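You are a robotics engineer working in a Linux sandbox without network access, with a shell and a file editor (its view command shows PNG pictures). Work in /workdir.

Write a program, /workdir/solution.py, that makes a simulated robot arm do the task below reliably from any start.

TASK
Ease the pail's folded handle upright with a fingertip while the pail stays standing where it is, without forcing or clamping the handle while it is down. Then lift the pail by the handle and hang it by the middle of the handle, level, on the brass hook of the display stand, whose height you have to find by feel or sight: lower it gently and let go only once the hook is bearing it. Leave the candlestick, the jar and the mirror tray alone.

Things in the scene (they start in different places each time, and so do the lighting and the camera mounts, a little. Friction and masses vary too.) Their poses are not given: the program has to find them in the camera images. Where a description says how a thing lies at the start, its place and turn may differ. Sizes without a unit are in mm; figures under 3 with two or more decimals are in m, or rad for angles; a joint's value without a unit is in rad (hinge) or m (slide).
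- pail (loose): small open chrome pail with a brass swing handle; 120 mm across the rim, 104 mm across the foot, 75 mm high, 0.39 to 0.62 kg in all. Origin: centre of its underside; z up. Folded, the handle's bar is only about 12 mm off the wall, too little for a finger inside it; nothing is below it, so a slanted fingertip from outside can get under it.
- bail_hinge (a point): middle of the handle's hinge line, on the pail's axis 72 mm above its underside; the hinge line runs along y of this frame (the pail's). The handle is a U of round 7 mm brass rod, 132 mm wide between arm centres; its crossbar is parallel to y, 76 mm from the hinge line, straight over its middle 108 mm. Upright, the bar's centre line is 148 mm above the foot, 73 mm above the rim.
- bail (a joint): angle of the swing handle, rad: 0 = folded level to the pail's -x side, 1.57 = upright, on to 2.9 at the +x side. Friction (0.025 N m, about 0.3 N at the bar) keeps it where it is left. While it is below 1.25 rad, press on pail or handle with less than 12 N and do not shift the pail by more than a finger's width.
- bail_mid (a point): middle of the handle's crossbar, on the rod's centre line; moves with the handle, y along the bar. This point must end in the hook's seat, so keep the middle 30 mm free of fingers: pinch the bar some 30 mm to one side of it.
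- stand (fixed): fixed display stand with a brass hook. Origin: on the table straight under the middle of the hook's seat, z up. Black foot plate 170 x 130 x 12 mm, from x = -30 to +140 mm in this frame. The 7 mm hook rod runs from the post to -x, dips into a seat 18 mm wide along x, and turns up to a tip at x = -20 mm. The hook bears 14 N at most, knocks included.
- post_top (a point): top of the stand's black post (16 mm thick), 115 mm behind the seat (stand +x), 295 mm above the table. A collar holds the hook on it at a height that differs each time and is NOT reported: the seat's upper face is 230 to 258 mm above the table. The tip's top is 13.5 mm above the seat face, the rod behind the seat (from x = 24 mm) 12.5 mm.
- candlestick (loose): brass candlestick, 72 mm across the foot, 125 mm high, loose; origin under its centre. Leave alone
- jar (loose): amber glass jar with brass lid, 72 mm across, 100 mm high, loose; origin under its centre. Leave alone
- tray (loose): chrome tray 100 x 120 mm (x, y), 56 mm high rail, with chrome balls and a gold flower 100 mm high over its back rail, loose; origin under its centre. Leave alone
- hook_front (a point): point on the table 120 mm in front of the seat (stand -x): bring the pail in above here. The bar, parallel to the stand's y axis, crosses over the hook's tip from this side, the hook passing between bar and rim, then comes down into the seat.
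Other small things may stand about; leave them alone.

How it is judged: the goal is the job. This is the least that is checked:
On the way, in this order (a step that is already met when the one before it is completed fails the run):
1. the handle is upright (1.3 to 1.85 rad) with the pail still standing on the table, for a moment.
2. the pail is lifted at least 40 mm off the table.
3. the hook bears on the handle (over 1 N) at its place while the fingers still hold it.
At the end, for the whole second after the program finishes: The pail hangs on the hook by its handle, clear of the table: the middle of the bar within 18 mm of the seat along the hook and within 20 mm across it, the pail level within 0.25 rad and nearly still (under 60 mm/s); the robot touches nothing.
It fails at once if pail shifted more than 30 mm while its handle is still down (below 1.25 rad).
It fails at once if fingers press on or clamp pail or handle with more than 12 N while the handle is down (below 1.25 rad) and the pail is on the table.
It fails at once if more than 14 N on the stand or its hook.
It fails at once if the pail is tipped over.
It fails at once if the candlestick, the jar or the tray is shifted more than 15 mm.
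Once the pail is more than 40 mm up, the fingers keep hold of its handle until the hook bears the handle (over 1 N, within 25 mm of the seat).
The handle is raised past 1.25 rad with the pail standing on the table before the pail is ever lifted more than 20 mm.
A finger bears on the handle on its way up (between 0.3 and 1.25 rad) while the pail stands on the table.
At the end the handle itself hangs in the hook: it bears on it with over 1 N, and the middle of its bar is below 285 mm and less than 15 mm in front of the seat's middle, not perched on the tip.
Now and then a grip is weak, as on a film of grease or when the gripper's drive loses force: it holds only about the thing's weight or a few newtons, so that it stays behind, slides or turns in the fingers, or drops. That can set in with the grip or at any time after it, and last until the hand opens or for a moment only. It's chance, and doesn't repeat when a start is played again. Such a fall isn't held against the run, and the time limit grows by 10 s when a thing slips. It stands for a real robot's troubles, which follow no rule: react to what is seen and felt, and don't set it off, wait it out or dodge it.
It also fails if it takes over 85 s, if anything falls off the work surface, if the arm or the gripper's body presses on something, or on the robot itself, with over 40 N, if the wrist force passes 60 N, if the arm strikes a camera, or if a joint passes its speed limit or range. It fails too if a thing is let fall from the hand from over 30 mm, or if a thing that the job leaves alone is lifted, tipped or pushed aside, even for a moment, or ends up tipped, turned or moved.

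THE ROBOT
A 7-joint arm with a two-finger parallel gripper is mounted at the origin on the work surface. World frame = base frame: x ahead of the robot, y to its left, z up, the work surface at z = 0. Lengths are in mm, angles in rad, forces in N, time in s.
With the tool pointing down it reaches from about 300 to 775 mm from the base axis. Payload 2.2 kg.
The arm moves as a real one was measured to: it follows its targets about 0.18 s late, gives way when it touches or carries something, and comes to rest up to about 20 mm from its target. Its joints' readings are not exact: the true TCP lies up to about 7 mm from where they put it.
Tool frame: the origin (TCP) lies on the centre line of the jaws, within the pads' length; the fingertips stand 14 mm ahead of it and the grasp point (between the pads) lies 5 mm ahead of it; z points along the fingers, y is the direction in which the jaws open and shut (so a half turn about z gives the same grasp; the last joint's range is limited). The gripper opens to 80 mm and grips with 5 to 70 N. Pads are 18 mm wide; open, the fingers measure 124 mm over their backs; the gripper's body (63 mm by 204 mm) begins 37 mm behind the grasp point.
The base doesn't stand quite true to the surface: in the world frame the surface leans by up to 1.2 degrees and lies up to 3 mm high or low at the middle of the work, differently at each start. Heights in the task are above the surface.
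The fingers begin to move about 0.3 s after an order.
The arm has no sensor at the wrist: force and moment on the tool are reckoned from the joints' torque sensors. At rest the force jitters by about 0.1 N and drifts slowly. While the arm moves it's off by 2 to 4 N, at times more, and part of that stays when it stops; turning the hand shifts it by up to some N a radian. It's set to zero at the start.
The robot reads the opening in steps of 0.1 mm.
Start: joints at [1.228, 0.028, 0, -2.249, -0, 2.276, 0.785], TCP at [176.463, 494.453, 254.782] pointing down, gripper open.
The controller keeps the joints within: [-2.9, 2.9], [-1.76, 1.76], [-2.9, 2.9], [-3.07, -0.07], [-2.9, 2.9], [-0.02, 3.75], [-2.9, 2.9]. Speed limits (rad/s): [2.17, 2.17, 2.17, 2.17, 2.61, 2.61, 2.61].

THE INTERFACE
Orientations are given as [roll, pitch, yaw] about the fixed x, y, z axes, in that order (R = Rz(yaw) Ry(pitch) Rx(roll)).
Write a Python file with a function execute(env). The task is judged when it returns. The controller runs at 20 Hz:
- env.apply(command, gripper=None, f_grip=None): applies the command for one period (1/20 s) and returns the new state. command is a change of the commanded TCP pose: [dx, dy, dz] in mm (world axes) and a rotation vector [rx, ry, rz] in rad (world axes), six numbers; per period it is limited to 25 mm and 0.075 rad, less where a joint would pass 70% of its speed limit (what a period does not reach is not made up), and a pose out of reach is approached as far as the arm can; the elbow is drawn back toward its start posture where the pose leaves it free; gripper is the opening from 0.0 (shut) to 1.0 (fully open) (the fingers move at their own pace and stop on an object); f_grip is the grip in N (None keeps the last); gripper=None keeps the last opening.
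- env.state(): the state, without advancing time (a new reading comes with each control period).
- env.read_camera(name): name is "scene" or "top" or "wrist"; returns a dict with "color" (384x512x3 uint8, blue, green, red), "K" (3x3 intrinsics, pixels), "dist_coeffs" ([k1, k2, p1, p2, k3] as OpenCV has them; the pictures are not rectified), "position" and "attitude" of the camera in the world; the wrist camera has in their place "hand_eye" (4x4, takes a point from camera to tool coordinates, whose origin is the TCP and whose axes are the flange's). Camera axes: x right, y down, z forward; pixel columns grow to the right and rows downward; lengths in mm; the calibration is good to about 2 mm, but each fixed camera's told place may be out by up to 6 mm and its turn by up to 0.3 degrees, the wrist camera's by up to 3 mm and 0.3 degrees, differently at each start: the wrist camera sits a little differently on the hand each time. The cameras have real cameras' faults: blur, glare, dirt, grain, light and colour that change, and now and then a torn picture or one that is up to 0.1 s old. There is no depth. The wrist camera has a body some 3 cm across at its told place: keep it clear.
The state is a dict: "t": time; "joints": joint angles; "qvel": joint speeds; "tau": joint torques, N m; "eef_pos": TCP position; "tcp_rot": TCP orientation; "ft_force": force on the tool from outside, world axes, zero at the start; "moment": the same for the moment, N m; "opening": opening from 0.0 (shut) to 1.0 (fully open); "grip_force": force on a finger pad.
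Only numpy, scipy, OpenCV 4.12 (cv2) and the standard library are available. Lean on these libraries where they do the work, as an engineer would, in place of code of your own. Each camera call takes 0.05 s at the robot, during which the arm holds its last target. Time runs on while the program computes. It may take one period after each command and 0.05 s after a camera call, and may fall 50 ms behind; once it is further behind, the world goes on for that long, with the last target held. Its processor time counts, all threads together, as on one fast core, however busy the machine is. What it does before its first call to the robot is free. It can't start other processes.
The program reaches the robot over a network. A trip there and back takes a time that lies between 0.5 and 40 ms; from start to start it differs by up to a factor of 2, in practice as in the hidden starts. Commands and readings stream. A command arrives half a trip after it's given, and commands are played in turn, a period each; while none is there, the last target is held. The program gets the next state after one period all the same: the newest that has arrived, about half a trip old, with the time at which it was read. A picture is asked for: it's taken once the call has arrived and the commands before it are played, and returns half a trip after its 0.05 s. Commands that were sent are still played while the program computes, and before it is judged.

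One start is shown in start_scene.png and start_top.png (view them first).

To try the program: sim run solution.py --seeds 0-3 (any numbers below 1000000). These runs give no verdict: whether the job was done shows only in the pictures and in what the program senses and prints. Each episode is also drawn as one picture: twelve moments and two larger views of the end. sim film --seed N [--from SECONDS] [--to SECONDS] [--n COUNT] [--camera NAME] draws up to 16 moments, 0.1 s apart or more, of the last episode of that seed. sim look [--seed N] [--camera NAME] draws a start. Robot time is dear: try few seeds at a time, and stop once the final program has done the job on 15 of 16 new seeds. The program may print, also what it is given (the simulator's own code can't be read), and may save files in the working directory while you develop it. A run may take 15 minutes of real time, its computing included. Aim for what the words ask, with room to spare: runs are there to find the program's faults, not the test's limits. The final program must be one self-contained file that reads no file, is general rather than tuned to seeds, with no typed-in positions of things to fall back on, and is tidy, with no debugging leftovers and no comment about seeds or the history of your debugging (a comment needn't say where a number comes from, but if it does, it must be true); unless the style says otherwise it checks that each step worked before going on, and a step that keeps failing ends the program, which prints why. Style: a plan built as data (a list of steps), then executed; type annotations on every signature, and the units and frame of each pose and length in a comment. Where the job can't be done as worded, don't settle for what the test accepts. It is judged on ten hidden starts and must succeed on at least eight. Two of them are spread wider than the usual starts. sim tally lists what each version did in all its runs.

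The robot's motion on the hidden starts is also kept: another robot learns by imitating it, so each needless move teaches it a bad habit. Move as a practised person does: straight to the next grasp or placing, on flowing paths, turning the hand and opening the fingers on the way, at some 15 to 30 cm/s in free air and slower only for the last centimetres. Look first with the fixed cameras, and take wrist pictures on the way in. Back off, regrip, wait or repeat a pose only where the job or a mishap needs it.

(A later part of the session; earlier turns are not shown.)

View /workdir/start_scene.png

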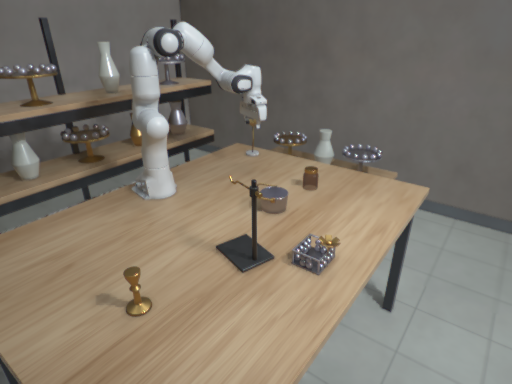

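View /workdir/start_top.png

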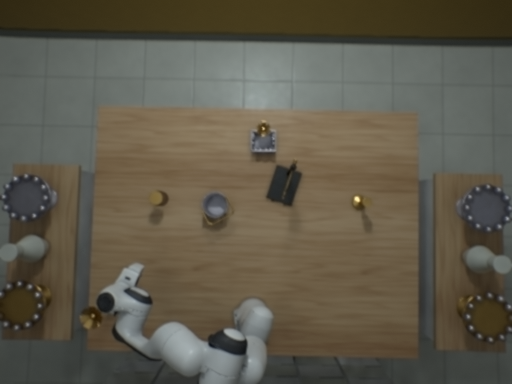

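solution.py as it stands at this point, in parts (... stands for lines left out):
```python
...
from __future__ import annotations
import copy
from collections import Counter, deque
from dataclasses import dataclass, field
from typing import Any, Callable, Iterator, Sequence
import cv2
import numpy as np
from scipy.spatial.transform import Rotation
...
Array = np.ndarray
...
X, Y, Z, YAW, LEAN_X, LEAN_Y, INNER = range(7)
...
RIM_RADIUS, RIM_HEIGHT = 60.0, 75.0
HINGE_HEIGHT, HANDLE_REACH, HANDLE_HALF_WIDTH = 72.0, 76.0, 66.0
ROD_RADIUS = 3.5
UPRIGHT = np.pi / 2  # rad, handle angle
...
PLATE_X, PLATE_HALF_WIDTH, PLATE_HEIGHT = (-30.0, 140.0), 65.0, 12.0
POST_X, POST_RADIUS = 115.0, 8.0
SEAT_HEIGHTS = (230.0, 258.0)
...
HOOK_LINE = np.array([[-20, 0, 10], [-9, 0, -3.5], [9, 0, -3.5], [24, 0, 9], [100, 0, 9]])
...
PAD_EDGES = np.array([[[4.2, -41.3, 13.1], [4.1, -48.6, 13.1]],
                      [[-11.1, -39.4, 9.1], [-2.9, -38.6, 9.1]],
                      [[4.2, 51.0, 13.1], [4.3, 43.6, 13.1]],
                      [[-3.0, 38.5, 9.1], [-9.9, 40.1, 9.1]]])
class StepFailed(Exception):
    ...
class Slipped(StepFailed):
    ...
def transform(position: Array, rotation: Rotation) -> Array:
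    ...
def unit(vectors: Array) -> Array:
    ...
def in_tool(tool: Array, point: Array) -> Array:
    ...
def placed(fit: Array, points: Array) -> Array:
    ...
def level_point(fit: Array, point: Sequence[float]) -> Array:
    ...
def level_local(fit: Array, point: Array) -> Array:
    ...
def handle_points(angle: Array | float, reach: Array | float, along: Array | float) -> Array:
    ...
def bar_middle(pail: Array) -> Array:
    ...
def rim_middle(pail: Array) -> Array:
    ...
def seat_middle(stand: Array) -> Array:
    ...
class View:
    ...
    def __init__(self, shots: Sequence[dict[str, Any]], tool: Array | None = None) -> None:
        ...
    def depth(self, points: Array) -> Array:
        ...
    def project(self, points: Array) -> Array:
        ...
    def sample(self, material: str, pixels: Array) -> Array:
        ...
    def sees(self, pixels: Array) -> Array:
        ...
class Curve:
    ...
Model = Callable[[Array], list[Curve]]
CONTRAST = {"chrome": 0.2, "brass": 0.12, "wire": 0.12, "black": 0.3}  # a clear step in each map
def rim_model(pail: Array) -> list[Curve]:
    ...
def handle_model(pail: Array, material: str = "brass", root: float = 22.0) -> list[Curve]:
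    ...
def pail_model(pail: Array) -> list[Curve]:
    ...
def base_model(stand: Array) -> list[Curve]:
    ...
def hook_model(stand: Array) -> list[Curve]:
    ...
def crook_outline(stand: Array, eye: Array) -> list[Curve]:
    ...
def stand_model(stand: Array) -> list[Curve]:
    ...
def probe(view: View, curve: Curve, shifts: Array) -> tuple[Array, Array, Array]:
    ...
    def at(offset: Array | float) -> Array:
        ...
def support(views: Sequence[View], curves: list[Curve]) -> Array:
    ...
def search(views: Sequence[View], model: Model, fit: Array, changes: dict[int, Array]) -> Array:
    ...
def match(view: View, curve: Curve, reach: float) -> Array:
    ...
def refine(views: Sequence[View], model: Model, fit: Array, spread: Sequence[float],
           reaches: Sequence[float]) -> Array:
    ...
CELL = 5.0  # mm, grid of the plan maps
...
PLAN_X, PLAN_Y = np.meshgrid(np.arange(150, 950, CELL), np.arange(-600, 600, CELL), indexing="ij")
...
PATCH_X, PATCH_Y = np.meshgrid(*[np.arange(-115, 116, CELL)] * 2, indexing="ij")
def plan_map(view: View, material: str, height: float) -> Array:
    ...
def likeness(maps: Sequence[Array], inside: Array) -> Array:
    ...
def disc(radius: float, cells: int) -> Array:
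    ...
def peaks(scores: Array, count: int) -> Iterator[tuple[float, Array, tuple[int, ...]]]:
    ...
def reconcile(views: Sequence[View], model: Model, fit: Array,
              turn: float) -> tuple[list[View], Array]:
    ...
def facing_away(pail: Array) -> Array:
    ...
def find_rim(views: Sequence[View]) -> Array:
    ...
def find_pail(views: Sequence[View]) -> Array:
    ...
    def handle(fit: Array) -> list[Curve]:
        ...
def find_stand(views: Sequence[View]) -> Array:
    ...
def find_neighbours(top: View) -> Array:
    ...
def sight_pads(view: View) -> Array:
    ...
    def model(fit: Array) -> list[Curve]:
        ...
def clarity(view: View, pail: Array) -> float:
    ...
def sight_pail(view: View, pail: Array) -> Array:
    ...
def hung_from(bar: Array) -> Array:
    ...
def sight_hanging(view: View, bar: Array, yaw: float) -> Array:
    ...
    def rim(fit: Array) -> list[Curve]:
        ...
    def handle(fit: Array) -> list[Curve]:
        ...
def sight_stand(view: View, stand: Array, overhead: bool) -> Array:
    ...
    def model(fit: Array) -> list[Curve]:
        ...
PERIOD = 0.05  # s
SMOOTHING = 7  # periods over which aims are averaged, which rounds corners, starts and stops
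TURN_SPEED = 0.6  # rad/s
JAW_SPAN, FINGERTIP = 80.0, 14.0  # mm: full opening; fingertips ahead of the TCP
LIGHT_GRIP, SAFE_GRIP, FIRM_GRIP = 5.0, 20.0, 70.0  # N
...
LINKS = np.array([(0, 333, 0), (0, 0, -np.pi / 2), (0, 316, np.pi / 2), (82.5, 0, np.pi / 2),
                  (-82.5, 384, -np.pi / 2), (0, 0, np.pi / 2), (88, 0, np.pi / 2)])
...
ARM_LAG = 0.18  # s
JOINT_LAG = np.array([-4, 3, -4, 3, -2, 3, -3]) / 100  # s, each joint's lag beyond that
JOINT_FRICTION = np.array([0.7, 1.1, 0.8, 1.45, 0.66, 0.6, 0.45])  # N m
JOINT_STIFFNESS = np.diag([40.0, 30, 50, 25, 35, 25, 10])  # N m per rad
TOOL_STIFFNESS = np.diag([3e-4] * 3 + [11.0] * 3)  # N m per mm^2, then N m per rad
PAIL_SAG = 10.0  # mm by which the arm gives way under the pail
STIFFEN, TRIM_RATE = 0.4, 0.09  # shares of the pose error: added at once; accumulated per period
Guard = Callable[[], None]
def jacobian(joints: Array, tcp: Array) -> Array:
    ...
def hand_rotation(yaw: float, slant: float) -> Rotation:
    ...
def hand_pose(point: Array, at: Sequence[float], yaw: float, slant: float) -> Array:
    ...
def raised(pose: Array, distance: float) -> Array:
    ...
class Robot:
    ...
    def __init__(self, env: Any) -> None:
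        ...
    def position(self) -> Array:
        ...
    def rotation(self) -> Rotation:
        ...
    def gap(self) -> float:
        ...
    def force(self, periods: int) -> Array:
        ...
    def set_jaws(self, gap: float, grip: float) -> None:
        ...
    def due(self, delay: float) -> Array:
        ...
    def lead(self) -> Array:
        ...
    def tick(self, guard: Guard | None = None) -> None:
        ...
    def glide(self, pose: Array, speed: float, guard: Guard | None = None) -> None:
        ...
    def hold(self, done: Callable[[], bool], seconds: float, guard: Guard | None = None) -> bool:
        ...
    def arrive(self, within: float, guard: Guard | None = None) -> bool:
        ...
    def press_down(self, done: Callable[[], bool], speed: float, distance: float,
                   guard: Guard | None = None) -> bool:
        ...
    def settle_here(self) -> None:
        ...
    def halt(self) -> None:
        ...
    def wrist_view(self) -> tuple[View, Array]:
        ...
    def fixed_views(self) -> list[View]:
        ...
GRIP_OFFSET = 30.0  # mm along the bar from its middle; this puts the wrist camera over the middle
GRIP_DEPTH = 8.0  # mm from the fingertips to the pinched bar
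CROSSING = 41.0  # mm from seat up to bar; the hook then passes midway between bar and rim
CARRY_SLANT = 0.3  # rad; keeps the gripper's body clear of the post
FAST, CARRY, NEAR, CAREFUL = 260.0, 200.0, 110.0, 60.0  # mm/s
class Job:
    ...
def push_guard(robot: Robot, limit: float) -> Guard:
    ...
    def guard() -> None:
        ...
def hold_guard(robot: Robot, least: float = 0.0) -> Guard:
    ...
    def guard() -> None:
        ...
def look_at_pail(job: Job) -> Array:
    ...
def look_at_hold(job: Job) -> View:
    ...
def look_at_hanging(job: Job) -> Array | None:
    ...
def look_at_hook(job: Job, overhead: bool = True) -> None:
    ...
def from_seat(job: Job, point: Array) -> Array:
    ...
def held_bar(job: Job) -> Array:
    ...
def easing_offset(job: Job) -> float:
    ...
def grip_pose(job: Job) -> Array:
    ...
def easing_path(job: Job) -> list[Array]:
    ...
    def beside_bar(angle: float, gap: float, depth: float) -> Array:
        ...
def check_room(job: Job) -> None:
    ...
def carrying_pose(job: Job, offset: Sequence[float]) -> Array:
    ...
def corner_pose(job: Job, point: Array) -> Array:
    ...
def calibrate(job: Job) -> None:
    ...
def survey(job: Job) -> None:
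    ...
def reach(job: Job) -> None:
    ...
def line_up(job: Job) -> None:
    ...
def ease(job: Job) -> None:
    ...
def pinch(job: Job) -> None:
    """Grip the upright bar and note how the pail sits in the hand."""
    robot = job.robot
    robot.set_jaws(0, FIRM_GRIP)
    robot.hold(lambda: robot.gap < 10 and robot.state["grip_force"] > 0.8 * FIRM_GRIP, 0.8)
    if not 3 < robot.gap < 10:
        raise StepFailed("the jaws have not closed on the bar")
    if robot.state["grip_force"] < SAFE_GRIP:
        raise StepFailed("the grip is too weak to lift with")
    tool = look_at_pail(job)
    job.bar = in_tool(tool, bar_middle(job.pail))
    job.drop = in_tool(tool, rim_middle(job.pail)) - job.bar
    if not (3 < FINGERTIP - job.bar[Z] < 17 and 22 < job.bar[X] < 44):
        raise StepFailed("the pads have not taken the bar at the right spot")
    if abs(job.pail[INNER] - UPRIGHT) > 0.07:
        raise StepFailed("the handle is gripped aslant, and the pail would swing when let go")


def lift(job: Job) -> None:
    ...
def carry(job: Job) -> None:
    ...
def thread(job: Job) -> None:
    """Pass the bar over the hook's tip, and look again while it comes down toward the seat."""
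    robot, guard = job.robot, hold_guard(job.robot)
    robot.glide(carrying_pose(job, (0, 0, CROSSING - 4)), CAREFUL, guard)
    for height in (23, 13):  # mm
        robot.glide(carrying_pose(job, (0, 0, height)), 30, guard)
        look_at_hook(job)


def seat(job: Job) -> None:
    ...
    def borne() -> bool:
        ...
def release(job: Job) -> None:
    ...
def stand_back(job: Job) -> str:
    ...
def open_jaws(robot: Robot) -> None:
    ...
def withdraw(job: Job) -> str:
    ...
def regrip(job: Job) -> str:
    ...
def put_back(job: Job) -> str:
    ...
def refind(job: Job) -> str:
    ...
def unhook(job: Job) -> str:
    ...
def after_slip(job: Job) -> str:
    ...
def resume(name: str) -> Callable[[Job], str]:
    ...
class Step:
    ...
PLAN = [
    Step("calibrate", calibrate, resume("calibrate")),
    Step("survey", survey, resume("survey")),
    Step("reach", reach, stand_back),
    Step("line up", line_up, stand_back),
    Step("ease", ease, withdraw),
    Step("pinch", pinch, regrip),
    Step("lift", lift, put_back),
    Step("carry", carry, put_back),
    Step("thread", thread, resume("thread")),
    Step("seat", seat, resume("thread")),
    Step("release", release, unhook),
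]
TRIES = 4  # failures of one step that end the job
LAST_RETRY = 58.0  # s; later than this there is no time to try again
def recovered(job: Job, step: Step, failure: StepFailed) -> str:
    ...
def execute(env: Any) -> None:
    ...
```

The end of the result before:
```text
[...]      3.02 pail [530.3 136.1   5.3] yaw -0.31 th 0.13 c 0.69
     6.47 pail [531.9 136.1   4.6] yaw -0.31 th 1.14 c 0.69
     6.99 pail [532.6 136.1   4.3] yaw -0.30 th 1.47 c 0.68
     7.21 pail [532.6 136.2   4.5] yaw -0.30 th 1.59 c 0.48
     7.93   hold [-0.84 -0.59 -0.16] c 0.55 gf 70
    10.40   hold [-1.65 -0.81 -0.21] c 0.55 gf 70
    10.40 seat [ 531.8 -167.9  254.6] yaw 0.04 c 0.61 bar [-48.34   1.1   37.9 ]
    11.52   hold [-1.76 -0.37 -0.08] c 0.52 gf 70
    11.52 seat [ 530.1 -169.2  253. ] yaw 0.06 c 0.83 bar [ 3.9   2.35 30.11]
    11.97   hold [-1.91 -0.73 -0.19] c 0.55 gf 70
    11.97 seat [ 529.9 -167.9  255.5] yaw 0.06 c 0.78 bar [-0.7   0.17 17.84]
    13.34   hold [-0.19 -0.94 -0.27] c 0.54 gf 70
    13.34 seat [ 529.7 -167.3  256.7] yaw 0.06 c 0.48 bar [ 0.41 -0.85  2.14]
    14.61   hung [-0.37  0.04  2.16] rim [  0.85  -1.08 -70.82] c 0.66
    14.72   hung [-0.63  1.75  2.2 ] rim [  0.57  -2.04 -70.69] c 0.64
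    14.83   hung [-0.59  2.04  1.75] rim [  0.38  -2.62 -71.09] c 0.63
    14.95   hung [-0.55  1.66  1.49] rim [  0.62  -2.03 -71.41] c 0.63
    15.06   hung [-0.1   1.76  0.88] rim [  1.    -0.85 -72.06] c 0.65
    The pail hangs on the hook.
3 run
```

```bash
cd /workdir && python3 - <<'E'
q=open('part2.py').read()
for a,b in [('''    robot.glide(carrying_pose(job, (0, 0, CROSSING - 4)), CAREFUL, guard)
    for height in (23, 13):  # mm
        robot.glide(carrying_pose(job, (0, 0, height)), 30, guard)
''','''    robot.glide(carrying_pose(job, (-3, 0, CROSSING - 3)), CAREFUL, guard)
    for offset in (-2, 0, 27), (0, 0, 14):
        robot.glide(carrying_pose(job, offset), 30, guard)
'''),("UPRIGHT) > 0.07:","UPRIGHT) > 0.08:"),("and look again while it comes down","and sight the hook while it comes down")]:
    assert q.count(a)==1,a
    q=q.replace(a,b)
open('part2.py','w').write(q)
E
cat part1.py part2.py > solution.py; awk 'length>100{print FNR": "$0}' solution.py; sed -n '/^# -* steps/,$p' solution.py
```

```text
# --------------------------------------------------------------------------------------- steps

GRIP_OFFSET = 30.0  # mm along the bar from its middle; this puts the wrist camera over the middle
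GRIP_DEPTH = 8.0  # mm from the fingertips to the pinched bar
CROSSING = 41.0  # mm from seat up to bar; the hook then passes midway between bar and rim
CARRY_SLANT = 0.3  # rad; keeps the gripper's body clear of the post
FAST, CARRY, NEAR, CAREFUL = 260.0, 200.0, 110.0, 60.0  # mm/s


@dataclass
class Job:
    """The robot and what it knows of the scene."""
    robot: Robot
    pail: Array = field(default_factory=lambda: np.zeros(7))  # fit, as it last stood
    stand: Array = field(default_factory=lambda: np.zeros(7))  # fit
    neighbours: Array = field(default_factory=lambda: np.zeros((0, 2)))  # mm, world x and y
    bar: Array = field(default_factory=lambda: np.zeros(3))  # held bar's middle, mm, tool frame
    drop: Array = field(default_factory=lambda: np.zeros(3))  # bar to rim, mm, tool frame
    pickup: Array = field(default_factory=lambda: np.zeros(5))  # pose in which the lift began


def push_guard(robot: Robot, limit: float) -> Guard:
    """A guard that fails the step when the force changes by over `limit` N from now."""
    start = robot.force(6)

    def guard() -> None:
        if np.linalg.norm(robot.force(3) - start) > limit:
            raise StepFailed("the hand meets resistance")
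    return guard


def hold_guard(robot: Robot, least: float = 0.0) -> Guard:
    """A guard that fails the step when the bar leaves the jaws or the grip is under `least` N."""
    def guard() -> None:
        if robot.gap < 3:
            raise Slipped("the bar has slipped out of the fingers")
        if robot.state["grip_force"] < least:
            raise Slipped("the grip has gone weak")
    return guard


def look_at_pail(job: Job) -> Array:
    """Update the standing pail's fit from the wrist; returns the tool's pose (4x4, mm, world)."""
    for _ in range(3):
        view, tool = job.robot.wrist_view()
        fit = sight_pail(view, job.pail)
        if clarity(view, fit) > 0.35:
            job.pail = fit
            return tool
        job.robot.arrive(3)
    raise StepFailed("the wrist camera does not show the pail and its handle")


def look_at_hold(job: Job) -> View:
    """See that the pail still sits in the hand as it was gripped; returns the wrist view."""
    for _ in range(2):
        view, tool = job.robot.wrist_view()
        fit = sight_hanging(view, tool[:3, :3] @ job.bar + tool[:3, 3],
                            np.arctan2(-tool[0, 0], tool[1, 0]))
        bar, rim = in_tool(tool, bar_middle(fit)), in_tool(tool, rim_middle(fit))
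        turned, sunk = abs((rim - bar - job.drop)[X]), bar[Z] - job.bar[Z]  # mm
        if clarity(view, fit) > 0.3 and turned < 6.5 and sunk < 5:
            job.bar = bar
            return view
    raise Slipped("the pail has moved in the fingers")


def look_at_hanging(job: Job) -> Array | None:
    """The pail's fit if the wrist camera shows it hanging in the seat."""
    for _ in range(2):
        view, _ = job.robot.wrist_view()
        fit = sight_hanging(view, seat_middle(job.stand) + [0, 0, ROD_RADIUS], job.stand[YAW])
        if clarity(view, fit) > 0.3:
            return fit
    return None


def look_at_hook(job: Job, overhead: bool = True) -> None:
    """Update the stand's fit from the wrist, checking the hold in the same picture."""
    for _ in range(3):
        view = look_at_hold(job)
        fit = sight_stand(view, job.stand, overhead)
        if support([view], hook_model(fit)[:3]) > 0.25:  # the shank fades against warm wood
            job.stand = fit
            return
        job.robot.arrive(3, hold_guard(job.robot))
    raise StepFailed("the wrist camera does not show the hook")


def from_seat(job: Job, point: Array) -> Array:
    """A world point (mm) as an offset from the seat along the stand's axes."""
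    return level_local(job.stand, point) - level_local(job.stand, seat_middle(job.stand))


def held_bar(job: Job) -> Array:
    """Middle of the held bar, mm, world."""
    return job.robot.position + job.robot.rotation.apply(job.bar)


def easing_offset(job: Job) -> float:
    """Where along the bar (mm, pail y) the gripper's body is clear of the pail's neighbours."""
    places = [level_local(job.pail, np.r_[place, 0])[:2] for place in job.neighbours]
    offsets = np.arange(-GRIP_OFFSET, 36, 5.0)
    room = np.full(len(offsets), 55.0)  # mm from the body to a neighbour's axis; more is no gain
    for x, y in (place for place in places if np.hypot(*place) > 103):  # nearer is the handle
        beyond = max(-160 - x, x - 60, 0)
        room = np.minimum(room, np.hypot(beyond, np.maximum(abs(y - offsets) - 32, 0)))
    return offsets[room.argmax()]


def grip_pose(job: Job) -> Array:
    """The pose with the jaws centred on where the upright bar is, or will be."""
    bar = placed(job.pail, handle_points(UPRIGHT, HANDLE_REACH, -GRIP_OFFSET)[None])[0]
    return hand_pose(bar, (0, 0, FINGERTIP - GRIP_DEPTH), job.pail[YAW], CARRY_SLANT)


def easing_path(job: Job) -> list[Array]:
    """Poses of the open hand, from a fingertip under the bar to the jaws centred above the pail.

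    As a rule the closing jaws then do the last of the raising. Where they cannot, because the
    handle lies on the far side or is eased at another spot than it is gripped, the sweep does it.
    """
    tilt = job.pail[INNER] - UPRIGHT
    if -0.4 < tilt < 0.09:
        return [grip_pose(job)]
    side, offset = -np.sign(tilt), easing_offset(job)
    all_the_way = side < 0 or offset != -GRIP_OFFSET
    start, end = UPRIGHT - abs(tilt), UPRIGHT if all_the_way else 1.07  # rad above level
    # Close to the base, more slant would fold the wrist through its singular posture.
    slant = side * np.interp(np.hypot(*job.pail[:2]), (480, 660), (0.2, 0.36))

    def beside_bar(angle: float, gap: float, depth: float) -> Array:
        """The pose with the pad `gap` mm from the bar and the fingertip `depth` mm past it."""
        bar = handle_points(UPRIGHT - side * (UPRIGHT - angle), HANDLE_REACH, offset)
        pad = 0, -side * (JAW_SPAN / 2 - ROD_RADIUS - gap), FINGERTIP - depth  # mm, tool frame
        return hand_pose(placed(job.pail, bar[None])[0], pad, job.pail[YAW],
                         np.interp(angle, (0.6, end), (slant, CARRY_SLANT)))

    # The pad keeps sliding up past the bar, so that friction helps to raise the handle and does
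    # not shove the pail. Contact begins on the pad, for the bar would catch in the recess behind.
    under = beside_bar(start, 4, np.interp(start, (0.1, 0.5, 1.07), (25, 16, 9)))
    angles = np.r_[np.arange(start + 0.2, end - 0.05, 0.1), [end] if all_the_way else []]
    sweep = [beside_bar(angle, 0, np.interp(angle, (0.25, 1.07), (17, 8.5))) for angle in angles]
    return [under, *sweep, raised(grip_pose(job), 1.5)]


def check_room(job: Job) -> None:
    """Fail if the gripper's body or its camera would meet the hook while fetching the pail."""
    hook = np.vstack([curve.points for curve in hook_model(job.stand)])
    for pose in easing_path(job):
        x, y, z = hand_rotation(*pose[3:]).inv().apply(hook - pose[:3]).T  # mm, tool frame
        body = (abs(x) < 42) & (abs(y) < 112)
        wrist = (x > -60) & (x < 95) & (abs(y) < 60)
        if np.any((body | wrist) & (z < 40)):
            raise StepFailed("the pail stands too close under the hook to be reached")


def carrying_pose(job: Job, offset: Sequence[float]) -> Array:
    """The pose that holds the bar's middle `offset` from the seat (mm, along the stand's axes)."""
    point = seat_middle(job.stand) + Rotation.from_euler("z", job.stand[YAW]).apply(offset)
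    return hand_pose(point, job.bar, job.stand[YAW], CARRY_SLANT)


def corner_pose(job: Job, point: Array) -> Array:
    """The pose that holds the pail in front of the hook, toward the side of a point (mm, world)."""
    return carrying_pose(job, (-115, np.clip(from_seat(job, point)[Y], -90, 90), CROSSING))


def calibrate(job: Job) -> None:
    """Find the wrist camera's true place from where it sees the open pads."""
    job.robot.mount = -sight_pads(View([job.robot.env.read_camera("wrist")], np.eye(4)))


def survey(job: Job) -> None:
    """Find the pail, the stand and the pail's neighbours with the fixed cameras."""
    views = job.robot.fixed_views()
    job.pail, job.stand = find_pail(views), find_stand(views)
    job.neighbours = find_neighbours(views[0])
    check_room(job)


def reach(job: Job) -> None:
    """Fly to above the handle, keeping in front of the hook, and sight the pail on the way down."""
    robot = job.robot
    above = raised(easing_path(job)[0], 150) * [1, 1, 1, 1, 0.5]
    here, there = level_local(job.stand, robot.aim[:3]), level_local(job.stand, above[:3])
    if here[Y] * there[Y] < 0:
        passing = level_point(job.stand, (-170, np.copysign(60, there[Y]), 260))
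        robot.glide(np.r_[passing, (robot.aim[3] + above[3]) / 2, 0], FAST)
    robot.glide(above, FAST)
    robot.glide(raised(easing_path(job)[0], 100), 130)
    look_at_pail(job)


def line_up(job: Job) -> None:
    """Come down to just above the bar, with a closer look on the way."""
    robot = job.robot
    check_room(job)
    robot.glide(raised(easing_path(job)[0], 55), NEAR)
    look_at_pail(job)
    under = easing_path(job)[0]
    robot.glide(raised(under, 36), CAREFUL)
    across = hand_rotation(*under[3:]).apply([0, 1, 0])
    if not robot.hold(lambda: abs(robot.error[:3] @ across) < 2.5, 1.5):
        raise StepFailed("the fingers do not line up with the bar")


def ease(job: Job) -> None:
    """Dip a fingertip under the bar and sweep the handle upright."""
    robot, (under, *sweep) = job.robot, easing_path(job)
    guard = push_guard(robot, 7)
    robot.glide(under, CAREFUL, guard)
    robot.arrive(6, guard)
    for pose, speed in zip(sweep, [45] + [CAREFUL] * len(sweep)):
        robot.glide(pose, speed, guard)
    robot.set_jaws(0, LIGHT_GRIP)
    robot.hold(lambda: robot.gap < 76, 1.0, guard)
    job.pail[INNER] = np.clip(job.pail[INNER], UPRIGHT - 0.45, UPRIGHT)
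    look_at_pail(job)
    robot.glide(grip_pose(job), 30, guard)
    robot.hold(lambda: robot.gap < 24, 2.5, guard)
    job.pail[INNER] = max(job.pail[INNER], UPRIGHT - 0.1)
    bar = in_tool(look_at_pail(job), bar_middle(job.pail))
    if abs(job.pail[INNER] - UPRIGHT) > 0.25 or abs(bar[Y]) > 14:
        raise StepFailed("the handle has not come upright between the fingers")


def pinch(job: Job) -> None:
    """Grip the upright bar and note how the pail sits in the hand."""
    robot = job.robot
    robot.set_jaws(0, FIRM_GRIP)
    robot.hold(lambda: robot.gap < 10 and robot.state["grip_force"] > 0.8 * FIRM_GRIP, 0.8)
    if not 3 < robot.gap < 10:
        raise StepFailed("the jaws have not closed on the bar")
    if robot.state["grip_force"] < SAFE_GRIP:
        raise StepFailed("the grip is too weak to lift with")
    tool = look_at_pail(job)
    job.bar = in_tool(tool, bar_middle(job.pail))
    job.drop = in_tool(tool, rim_middle(job.pail)) - job.bar
    if not (3 < FINGERTIP - job.bar[Z] < 17 and 22 < job.bar[X] < 44):
        raise StepFailed("the pads have not taken the bar at the right spot")
    if abs(job.pail[INNER] - UPRIGHT) > 0.08:
        raise StepFailed("the handle is gripped aslant, and the pail would swing when let go")


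def lift(job: Job) -> None:
    """Take the pail off the table and see that the grip bears it."""
    robot = job.robot
    job.pickup = robot.aim
    robot.trim[Z] += PAIL_SAG
    robot.glide(robot.aim + [0, 0, 55, 0, 0], 90, hold_guard(robot, SAFE_GRIP))
    look_at_hold(job)


def carry(job: Job) -> None:
    """Swing the pail up and round to the front of the hook."""
    robot, guard = job.robot, hold_guard(job.robot, SAFE_GRIP)
    corner = corner_pose(job, held_bar(job))
    robot.glide(robot.aim + [0.35, 0.35, 0.8, 0.35, 0] * (corner - robot.aim), CARRY, guard)
    robot.glide(corner, CARRY, guard)
    robot.glide(carrying_pose(job, (-95, 0, CROSSING)), CARRY, guard)
    robot.glide(carrying_pose(job, (-40, 0, CROSSING)), NEAR, guard)
    robot.arrive(22, guard)
    look_at_hook(job, overhead=False)


def thread(job: Job) -> None:
    """Pass the bar over the hook's tip, and sight the hook while it comes down toward the seat."""
    robot, guard = job.robot, hold_guard(job.robot)
    robot.glide(carrying_pose(job, (-3, 0, CROSSING - 3)), CAREFUL, guard)
    for offset in (-2, 0, 27), (0, 0, 14):
        robot.glide(carrying_pose(job, offset), 30, guard)
        look_at_hook(job)


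def seat(job: Job) -> None:
    """Lower the bar into the seat until the hook bears the pail."""
    robot, guard = job.robot, hold_guard(job.robot)
    robot.glide(carrying_pose(job, (0, 0, 9)), 20, guard)
    hanging = robot.force(10)[Z]

    def borne() -> bool:
        relief, yielded = robot.force(4)[Z] - hanging, -robot.error[Z]  # N; mm
        return (relief > 2.5 and yielded > 7) or (relief > 1 and yielded > 14)

    if not robot.press_down(borne, 16, 36, guard):
        raise StepFailed("the hook does not take the pail's weight")
    look_at_hook(job)
    if np.any(abs(from_seat(job, held_bar(job)) - [0, 0, ROD_RADIUS]) > [10, 10, 10]):
        raise StepFailed("the bar has come to rest outside the seat")


def release(job: Job) -> None:
    """Open the fingers, draw the hand up and see that the pail hangs still."""
    robot = job.robot
    robot.set_jaws(45, FIRM_GRIP)
    if not robot.hold(lambda: robot.gap > 18, 1.5):
        raise StepFailed("the jaws do not open")
    robot.glide(raised(robot.aim, 50), NEAR)
    robot.arrive(8)
    rims = []  # mm, world, over more than half a swing
    for _ in range(5):
        fit = look_at_hanging(job)
        if fit is None:
            raise StepFailed("the pail is not seen on the hook")
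        rims.append(rim_middle(fit))
        robot.tick()
    if np.any(abs(from_seat(job, bar_middle(fit))) > [12, 14, 12]):
        raise StepFailed("the handle does not hang by its middle in the seat")
    if np.linalg.norm(np.ptp(rims, axis=0)[:2]) > 7:
        raise StepFailed("the pail swings")


# ---------------------------------------------------------------------------------- recoveries
# Each puts things in order after a failed step and names the step to go on with.

def stand_back(job: Job) -> str:
    """Draw the open hand up and toward the base, out of the fixed cameras' way."""
    robot = job.robot
    robot.set_jaws(JAW_SPAN, LIGHT_GRIP)
    robot.glide(raised(robot.aim, max(0.0, 300 - robot.aim[Z])), CARRY)
    inward = robot.aim[:2] * min(1.0, 370 / np.hypot(*robot.aim[:2]))
    robot.glide(np.r_[inward, 340, robot.aim[3], 0], FAST)
    robot.arrive(10)
    return "survey"


def open_jaws(robot: Robot) -> None:
    """Open the jaws fully."""
    robot.set_jaws(JAW_SPAN, LIGHT_GRIP)
    robot.hold(lambda: robot.gap > 40, 1.5)


def withdraw(job: Job) -> str:
    """Take the fingertip off the bar, rise, and look at how the handle was left."""
    robot = job.robot
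    back = np.copysign(12.0, UPRIGHT - job.pail[INNER]) if robot.gap > 60 else 0.0  # mm
    open_jaws(robot)
    robot.glide(hand_pose(robot.aim[:3], (0, back, 0), *robot.aim[3:]), CAREFUL)
    robot.glide(raised(robot.aim, 55), NEAR)
    robot.arrive(8)
    look_at_pail(job)
    return "line up"


def regrip(job: Job) -> str:
    """Open the jaws, to close them afresh if the handle still stands between them."""
    open_jaws(job.robot)
    look_at_pail(job)
    return "ease" if len(easing_path(job)) == 1 else withdraw(job)


def put_back(job: Job) -> str:
    """Stand the held pail where it was picked up, and let go of it to grip afresh."""
    robot, guard = job.robot, hold_guard(job.robot)
    if np.linalg.norm((robot.aim - job.pickup)[:2]) > 30:
        x, y, _ = from_seat(job, held_bar(job))
        if np.hypot(x, y) < 100:
            robot.glide(carrying_pose(job, (x, y, CROSSING)), CAREFUL, guard)
            robot.glide(carrying_pose(job, (-95, y, CROSSING)), NEAR, guard)
            robot.glide(corner_pose(job, job.pickup[:3]), CARRY, guard)
        over = job.pickup + [0, 0, 60, 0, 0]
        robot.glide(robot.aim + [0.65, 0.65, 0.2, 0.65, 0] * (over - robot.aim), CARRY, guard)
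        robot.glide(over, CARRY, guard)
    robot.glide(job.pickup + [0, 0, 20, 0, 0], CAREFUL, guard)
    robot.press_down(lambda: -robot.error[Z] > PAIL_SAG, 30, 30 + PAIL_SAG, guard)
    open_jaws(robot)
    return refind(job)


def refind(job: Job) -> str:
    """Find the pail on the table below the open hand."""
    robot = job.robot
    robot.glide(raised(robot.aim, max(0.0, job.pickup[Z] + 50 - robot.aim[Z])), NEAR)
    robot.arrive(5)
    view, _ = robot.wrist_view()
    job.pail = np.r_[find_rim([view])[:2], job.pail[Z], robot.aim[3], 0, 0, UPRIGHT]
    look_at_pail(job)
    return "line up"


def unhook(job: Job) -> str:
    """Grip the pail on the hook and take it back to the table, where it comes level and still."""
    robot, standing, hanging = job.robot, job.pail, look_at_hanging(job)
    if hanging is None:
        return refind(job)
    open_jaws(robot)
    spot = GRIP_OFFSET, 0, FINGERTIP - GRIP_DEPTH - 2  # mm, tool frame
    grip = hand_pose(bar_middle(hanging), spot, hanging[YAW], CARRY_SLANT)
    robot.glide(raised(grip, 20), CAREFUL)
    robot.glide(grip, 30, push_guard(robot, 6))
    robot.arrive(2.5)
    robot.set_jaws(0, FIRM_GRIP)
    robot.hold(lambda: robot.gap < 10 and robot.state["grip_force"] > 0.8 * FIRM_GRIP, 1.6)
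    job.bar, job.pail = np.array(spot), standing
    robot.trim[Z] += PAIL_SAG
    return put_back(job)


def after_slip(job: Job) -> str:
    """Put the pail back if it is still in the fingers; else look for where it has fallen."""
    robot = job.robot
    if robot.gap > 3:
        return put_back(job)
    robot.trim[Z] -= PAIL_SAG
    robot.set_jaws(JAW_SPAN, LIGHT_GRIP)
    lost = robot.due(ARM_LAG + 0.15)
    robot.glide(lost + [0, 0, 20, 0, 0], NEAR)
    open_jaws(robot)
    if np.linalg.norm(from_seat(job, held_bar(job))[:2]) < 40:
        return unhook(job)
    return refind(job)


def resume(name: str) -> Callable[[Job], str]:
    """A recovery that has nothing to put in order."""
    return lambda job: name


# ---------------------------------------------------------------------------------------- plan

@dataclass(frozen=True)
class Step:
    """One stage of the job, which checks its own result, and what to do if that check fails."""
    name: str
    run: Callable[[Job], None]
    recover: Callable[[Job], str]


PLAN = [
    Step("calibrate", calibrate, resume("calibrate")),
    Step("survey", survey, resume("survey")),
    Step("reach", reach, stand_back),
    Step("line up", line_up, stand_back),
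    Step("ease", ease, withdraw),
    Step("pinch", pinch, regrip),
    Step("lift", lift, put_back),
    Step("carry", carry, put_back),
    Step("thread", thread, resume("thread")),
    Step("seat", seat, resume("thread")),
    Step("release", release, unhook),
]
TRIES = 4  # failures of one step that end the job
LAST_RETRY = 58.0  # s; later than this there is no time to try again


def recovered(job: Job, step: Step, failure: StepFailed) -> str:
    """Recover from a step's failure and from what goes wrong meanwhile; names the next step."""
    recovery = after_slip if isinstance(failure, Slipped) else step.recover
    for _ in range(TRIES):
        job.robot.halt()
        try:
            return recovery(job)
        except StepFailed as trouble:
            print(f"Recovering from '{step.name}': {trouble}.")
            holding = 3 < job.robot.gap < 10
            recovery = after_slip if holding or isinstance(trouble, Slipped) else stand_back
    raise failure


def execute(env: Any) -> None:
    """Work through the plan, going back as far as a failed step's recovery asks."""
    job, index = Job(Robot(env)), 0
    names, failures = [step.name for step in PLAN], Counter[str]()
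    try:
        while index < len(PLAN):
            step = PLAN[index]
            try:
                step.run(job)
                index += 1
            except StepFailed as failure:
                print(f"Step '{step.name}' failed at {job.robot.state['t']:.1f} s: {failure}.")
                failures[step.name] += 1
                if failures[step.name] == TRIES or job.robot.state["t"] > LAST_RETRY:
                    raise
                index = names.index(recovered(job, step, failure))
    except StepFailed as failure:
        print(f"Giving up: {failure}.")
    else:
        print("The pail hangs on the hook.")
```

```bash
cd /workdir && sed -i 's/    for offset in (-2, 0, 27), (0, 0, 14):/    for offset in (-2, 0, 27), (0, 0, 14):  # mm from the seat, along the stand'"'"'s axes/' part2.py && cat part1.py part2.py > solution.py && sim run solution.py --seeds 1000-1007
```

```text
seed 1000: ran (17.6 s, 0.19 s of it while the program computed)
  peaks (forces smoothed over 0.04 s; joint_speed as a share of its limit): {'wrist_N': 5.59, 'joint_speed': 0.32}
  printed:
    The pail hangs on the hook.
seed 1001: ran (19.37 s, 0.07 s of it while the program computed)
  peaks (forces smoothed over 0.04 s; joint_speed as a share of its limit): {'wrist_N': 4.56, 'joint_speed': 0.42}
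  printed:
    The pail hangs on the hook.
seed 1002: ran (17.91 s, 0.1 s of it while the program computed)
  peaks (forces smoothed over 0.04 s; joint_speed as a share of its limit): {'wrist_N': 4.48, 'joint_speed': 0.33}
  printed:
    The pail hangs on the hook.
seed 1003: ran (18.7 s, 0.12 s of it while the program computed)
  peaks (forces smoothed over 0.04 s; joint_speed as a share of its limit): {'wrist_N': 6.23, 'joint_speed': 0.44}
  printed:
    The pail hangs on the hook.
seed 1004: ran (18.89 s, 0.1 s of it while the program computed)
  peaks (forces smoothed over 0.04 s; joint_speed as a share of its limit): {'wrist_N': 4.58, 'joint_speed': 0.38}
  printed:
    The pail hangs on the hook.
seed 1005: ran (17.23 s, 0.09 s of it while the program computed)
  peaks (forces smoothed over 0.04 s; joint_speed as a share of its limit): {'wrist_N': 6.48, 'joint_speed': 0.49}
  printed:
    The pail hangs on the hook.
seed 1006: ran (17.6 s, 0.12 s of it while the program computed)
  peaks (forces smoothed over 0.04 s; joint_speed as a share of its limit): {'wrist_N': 5.66, 'joint_speed': 0.31}
  printed:
    The pail hangs on the hook.
seed 1007: ran (17.54 s, 0.07 s of it while the program computed)
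  peaks (forces smoothed over 0.04 s; joint_speed as a share of its limit): {'wrist_N': 5.34, 'joint_speed': 0.29}
  printed:
    The pail hangs on the hook.
seed 1000 drawn, picture: /workdir/pics/film_111_1000.png
seed 1001 drawn, picture: /workdir/pics/film_111_1001.png
seed 1002 drawn, picture: /workdir/pics/film_111_1002.png
seed 1003 drawn, picture: /workdir/pics/film_111_1003.png
seed 1004 drawn, picture: /workdir/pics/film_111_1004.png
seed 1005 drawn, picture: /workdir/pics/film_111_1005.png
seed 1006 drawn, picture: /workdir/pics/film_111_1006.png
seed 1007 drawn, picture: /workdir/pics/film_111_1007.png
8 run
```

```bash
cd /workdir && sim run solution.py --seeds 1008-1015; python3 - <<'E'
import cv2,glob,numpy as np
T=[]
for s in range(1000,1016):
    im=cv2.imread(glob.glob(f'pics/film_*_{s}.png')[0]);t=cv2.resize(im[675:,:600],(480,360));t[-135:,:150]=cv2.resize(im[470:630,990:1170],(150,135))
    cv2.putText(t,str(s),(400,350),0,.8,(0,255,255),2);T.append(t)
cv2.imwrite('pics/ends.png',np.vstack([np.hstack(T[i:i+4]) for i in range(0,16,4)]))
E
sim tally | tail -5
```

View /workdir/pics/ends.png

```text
seed 1008: ran (16.56 s, 0.13 s of it while the program computed)
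  peaks (forces smoothed over 0.04 s; joint_speed as a share of its limit): {'wrist_N': 5.2, 'joint_speed': 0.49}
  printed:
    The pail hangs on the hook.
seed 1009: ran (18.88 s, 0.08 s of it while the program computed)
  peaks (forces smoothed over 0.04 s; joint_speed as a share of its limit): {'wrist_N': 6.69, 'joint_speed': 0.34}
  printed:
    The pail hangs on the hook.
seed 1010: ran (16.43 s, 0.07 s of it while the program computed)
  peaks (forces smoothed over 0.04 s; joint_speed as a share of its limit): {'wrist_N': 4.49, 'joint_speed': 0.37}
  printed:
    The pail hangs on the hook.
seed 1011: ran (16.32 s, 0.1 s of it while the program computed)
  peaks (forces smoothed over 0.04 s; joint_speed as a share of its limit): {'wrist_N': 5.89, 'joint_speed': 0.49}
  printed:
    The pail hangs on the hook.
seed 1012: ran (19.06 s, 0.3 s of it while the program computed)
  peaks (forces smoothed over 0.04 s; joint_speed as a share of its limit): {'wrist_N': 4.92, 'joint_speed': 0.43}
  printed:
    The pail hangs on the hook.
seed 1013: ran (19.89 s, 0.23 s of it while the program computed)
  peaks (forces smoothed over 0.04 s; joint_speed as a share of its limit): {'wrist_N': 4.86, 'joint_speed': 0.44}
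  printed:
    The pail hangs on the hook.
seed 1014: ran (16.87 s, 0.21 s of it while the program computed)
  peaks (forces smoothed over 0.04 s; joint_speed as a share of its limit): {'wrist_N': 5.21, 'joint_speed': 0.44}
  printed:
    The pail hangs on the hook.
seed 1015: ran (17.42 s, 0.08 s of it while the program computed)
  peaks (forces smoothed over 0.04 s; joint_speed as a share of its limit): {'wrist_N': 6.48, 'joint_speed': 0.31}
  printed:
    The pail hangs on the hook.
seed 1008 drawn, picture: /workdir/pics/film_119_1008.png
seed 1009 drawn, picture: /workdir/pics/film_119_1009.png
seed 1010 drawn, picture: /workdir/pics/film_119_1010.png
seed 1011 drawn, picture: /workdir/pics/film_119_1011.png
seed 1012 drawn, picture: /workdir/pics/film_119_1012.png
seed 1013 drawn, picture: /workdir/pics/film_119_1013.png
seed 1014 drawn, picture: /workdir/pics/film_119_1014.png
seed 1015 drawn, picture: /workdir/pics/film_119_1015.png
8 run
version 12, dev.py: 5 runs, on seeds 13,15-16,18-19; peak wrist force 7 N, highest fall 86 mm, largest shift of a thing to be left alone 0 mm
version 13, dev.py: 6 runs, on seeds 3,34,38,44-46; peak wrist force 6 N, highest fall 0 mm, largest shift of a thing to be left alone 0 mm
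version 14, dev.py: 4 runs, on seeds 38,42,44,46; peak wrist force 8 N, highest fall 0 mm, largest shift of a thing to be left alone 0 mm
version 15, dev.py: 3 runs, on seeds 18,42,44; peak wrist force 6 N, highest fall 0 mm, largest shift of a thing to be left alone 0 mm
version 16, solution.py as it stands: 16 runs, on seeds 1000-1015; peak wrist force 7 N, highest fall 0 mm, largest shift of a thing to be left alone 0 mm
```

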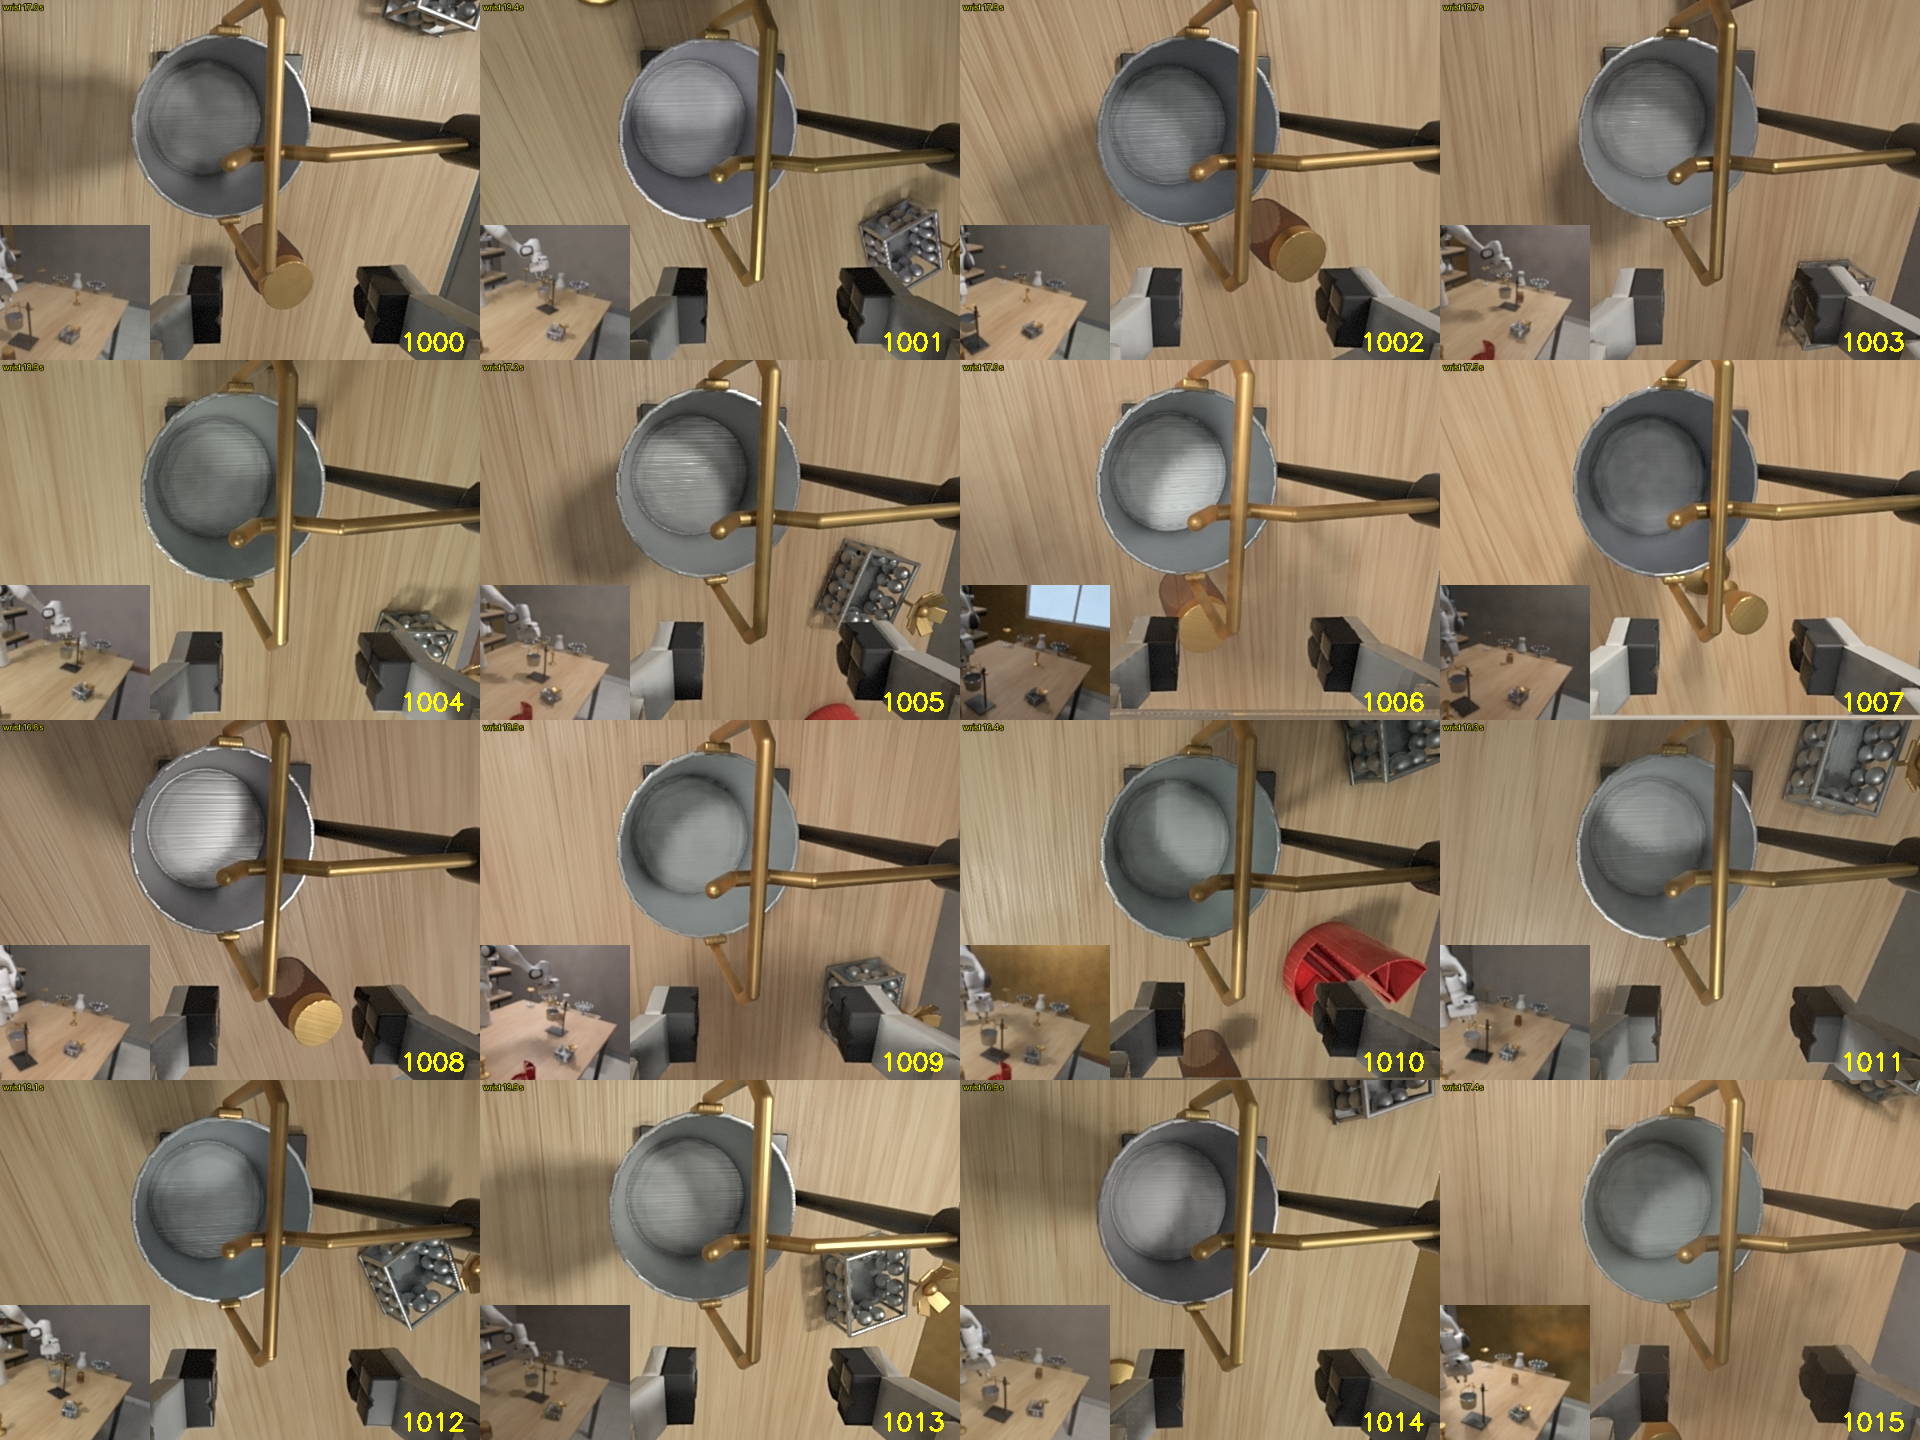

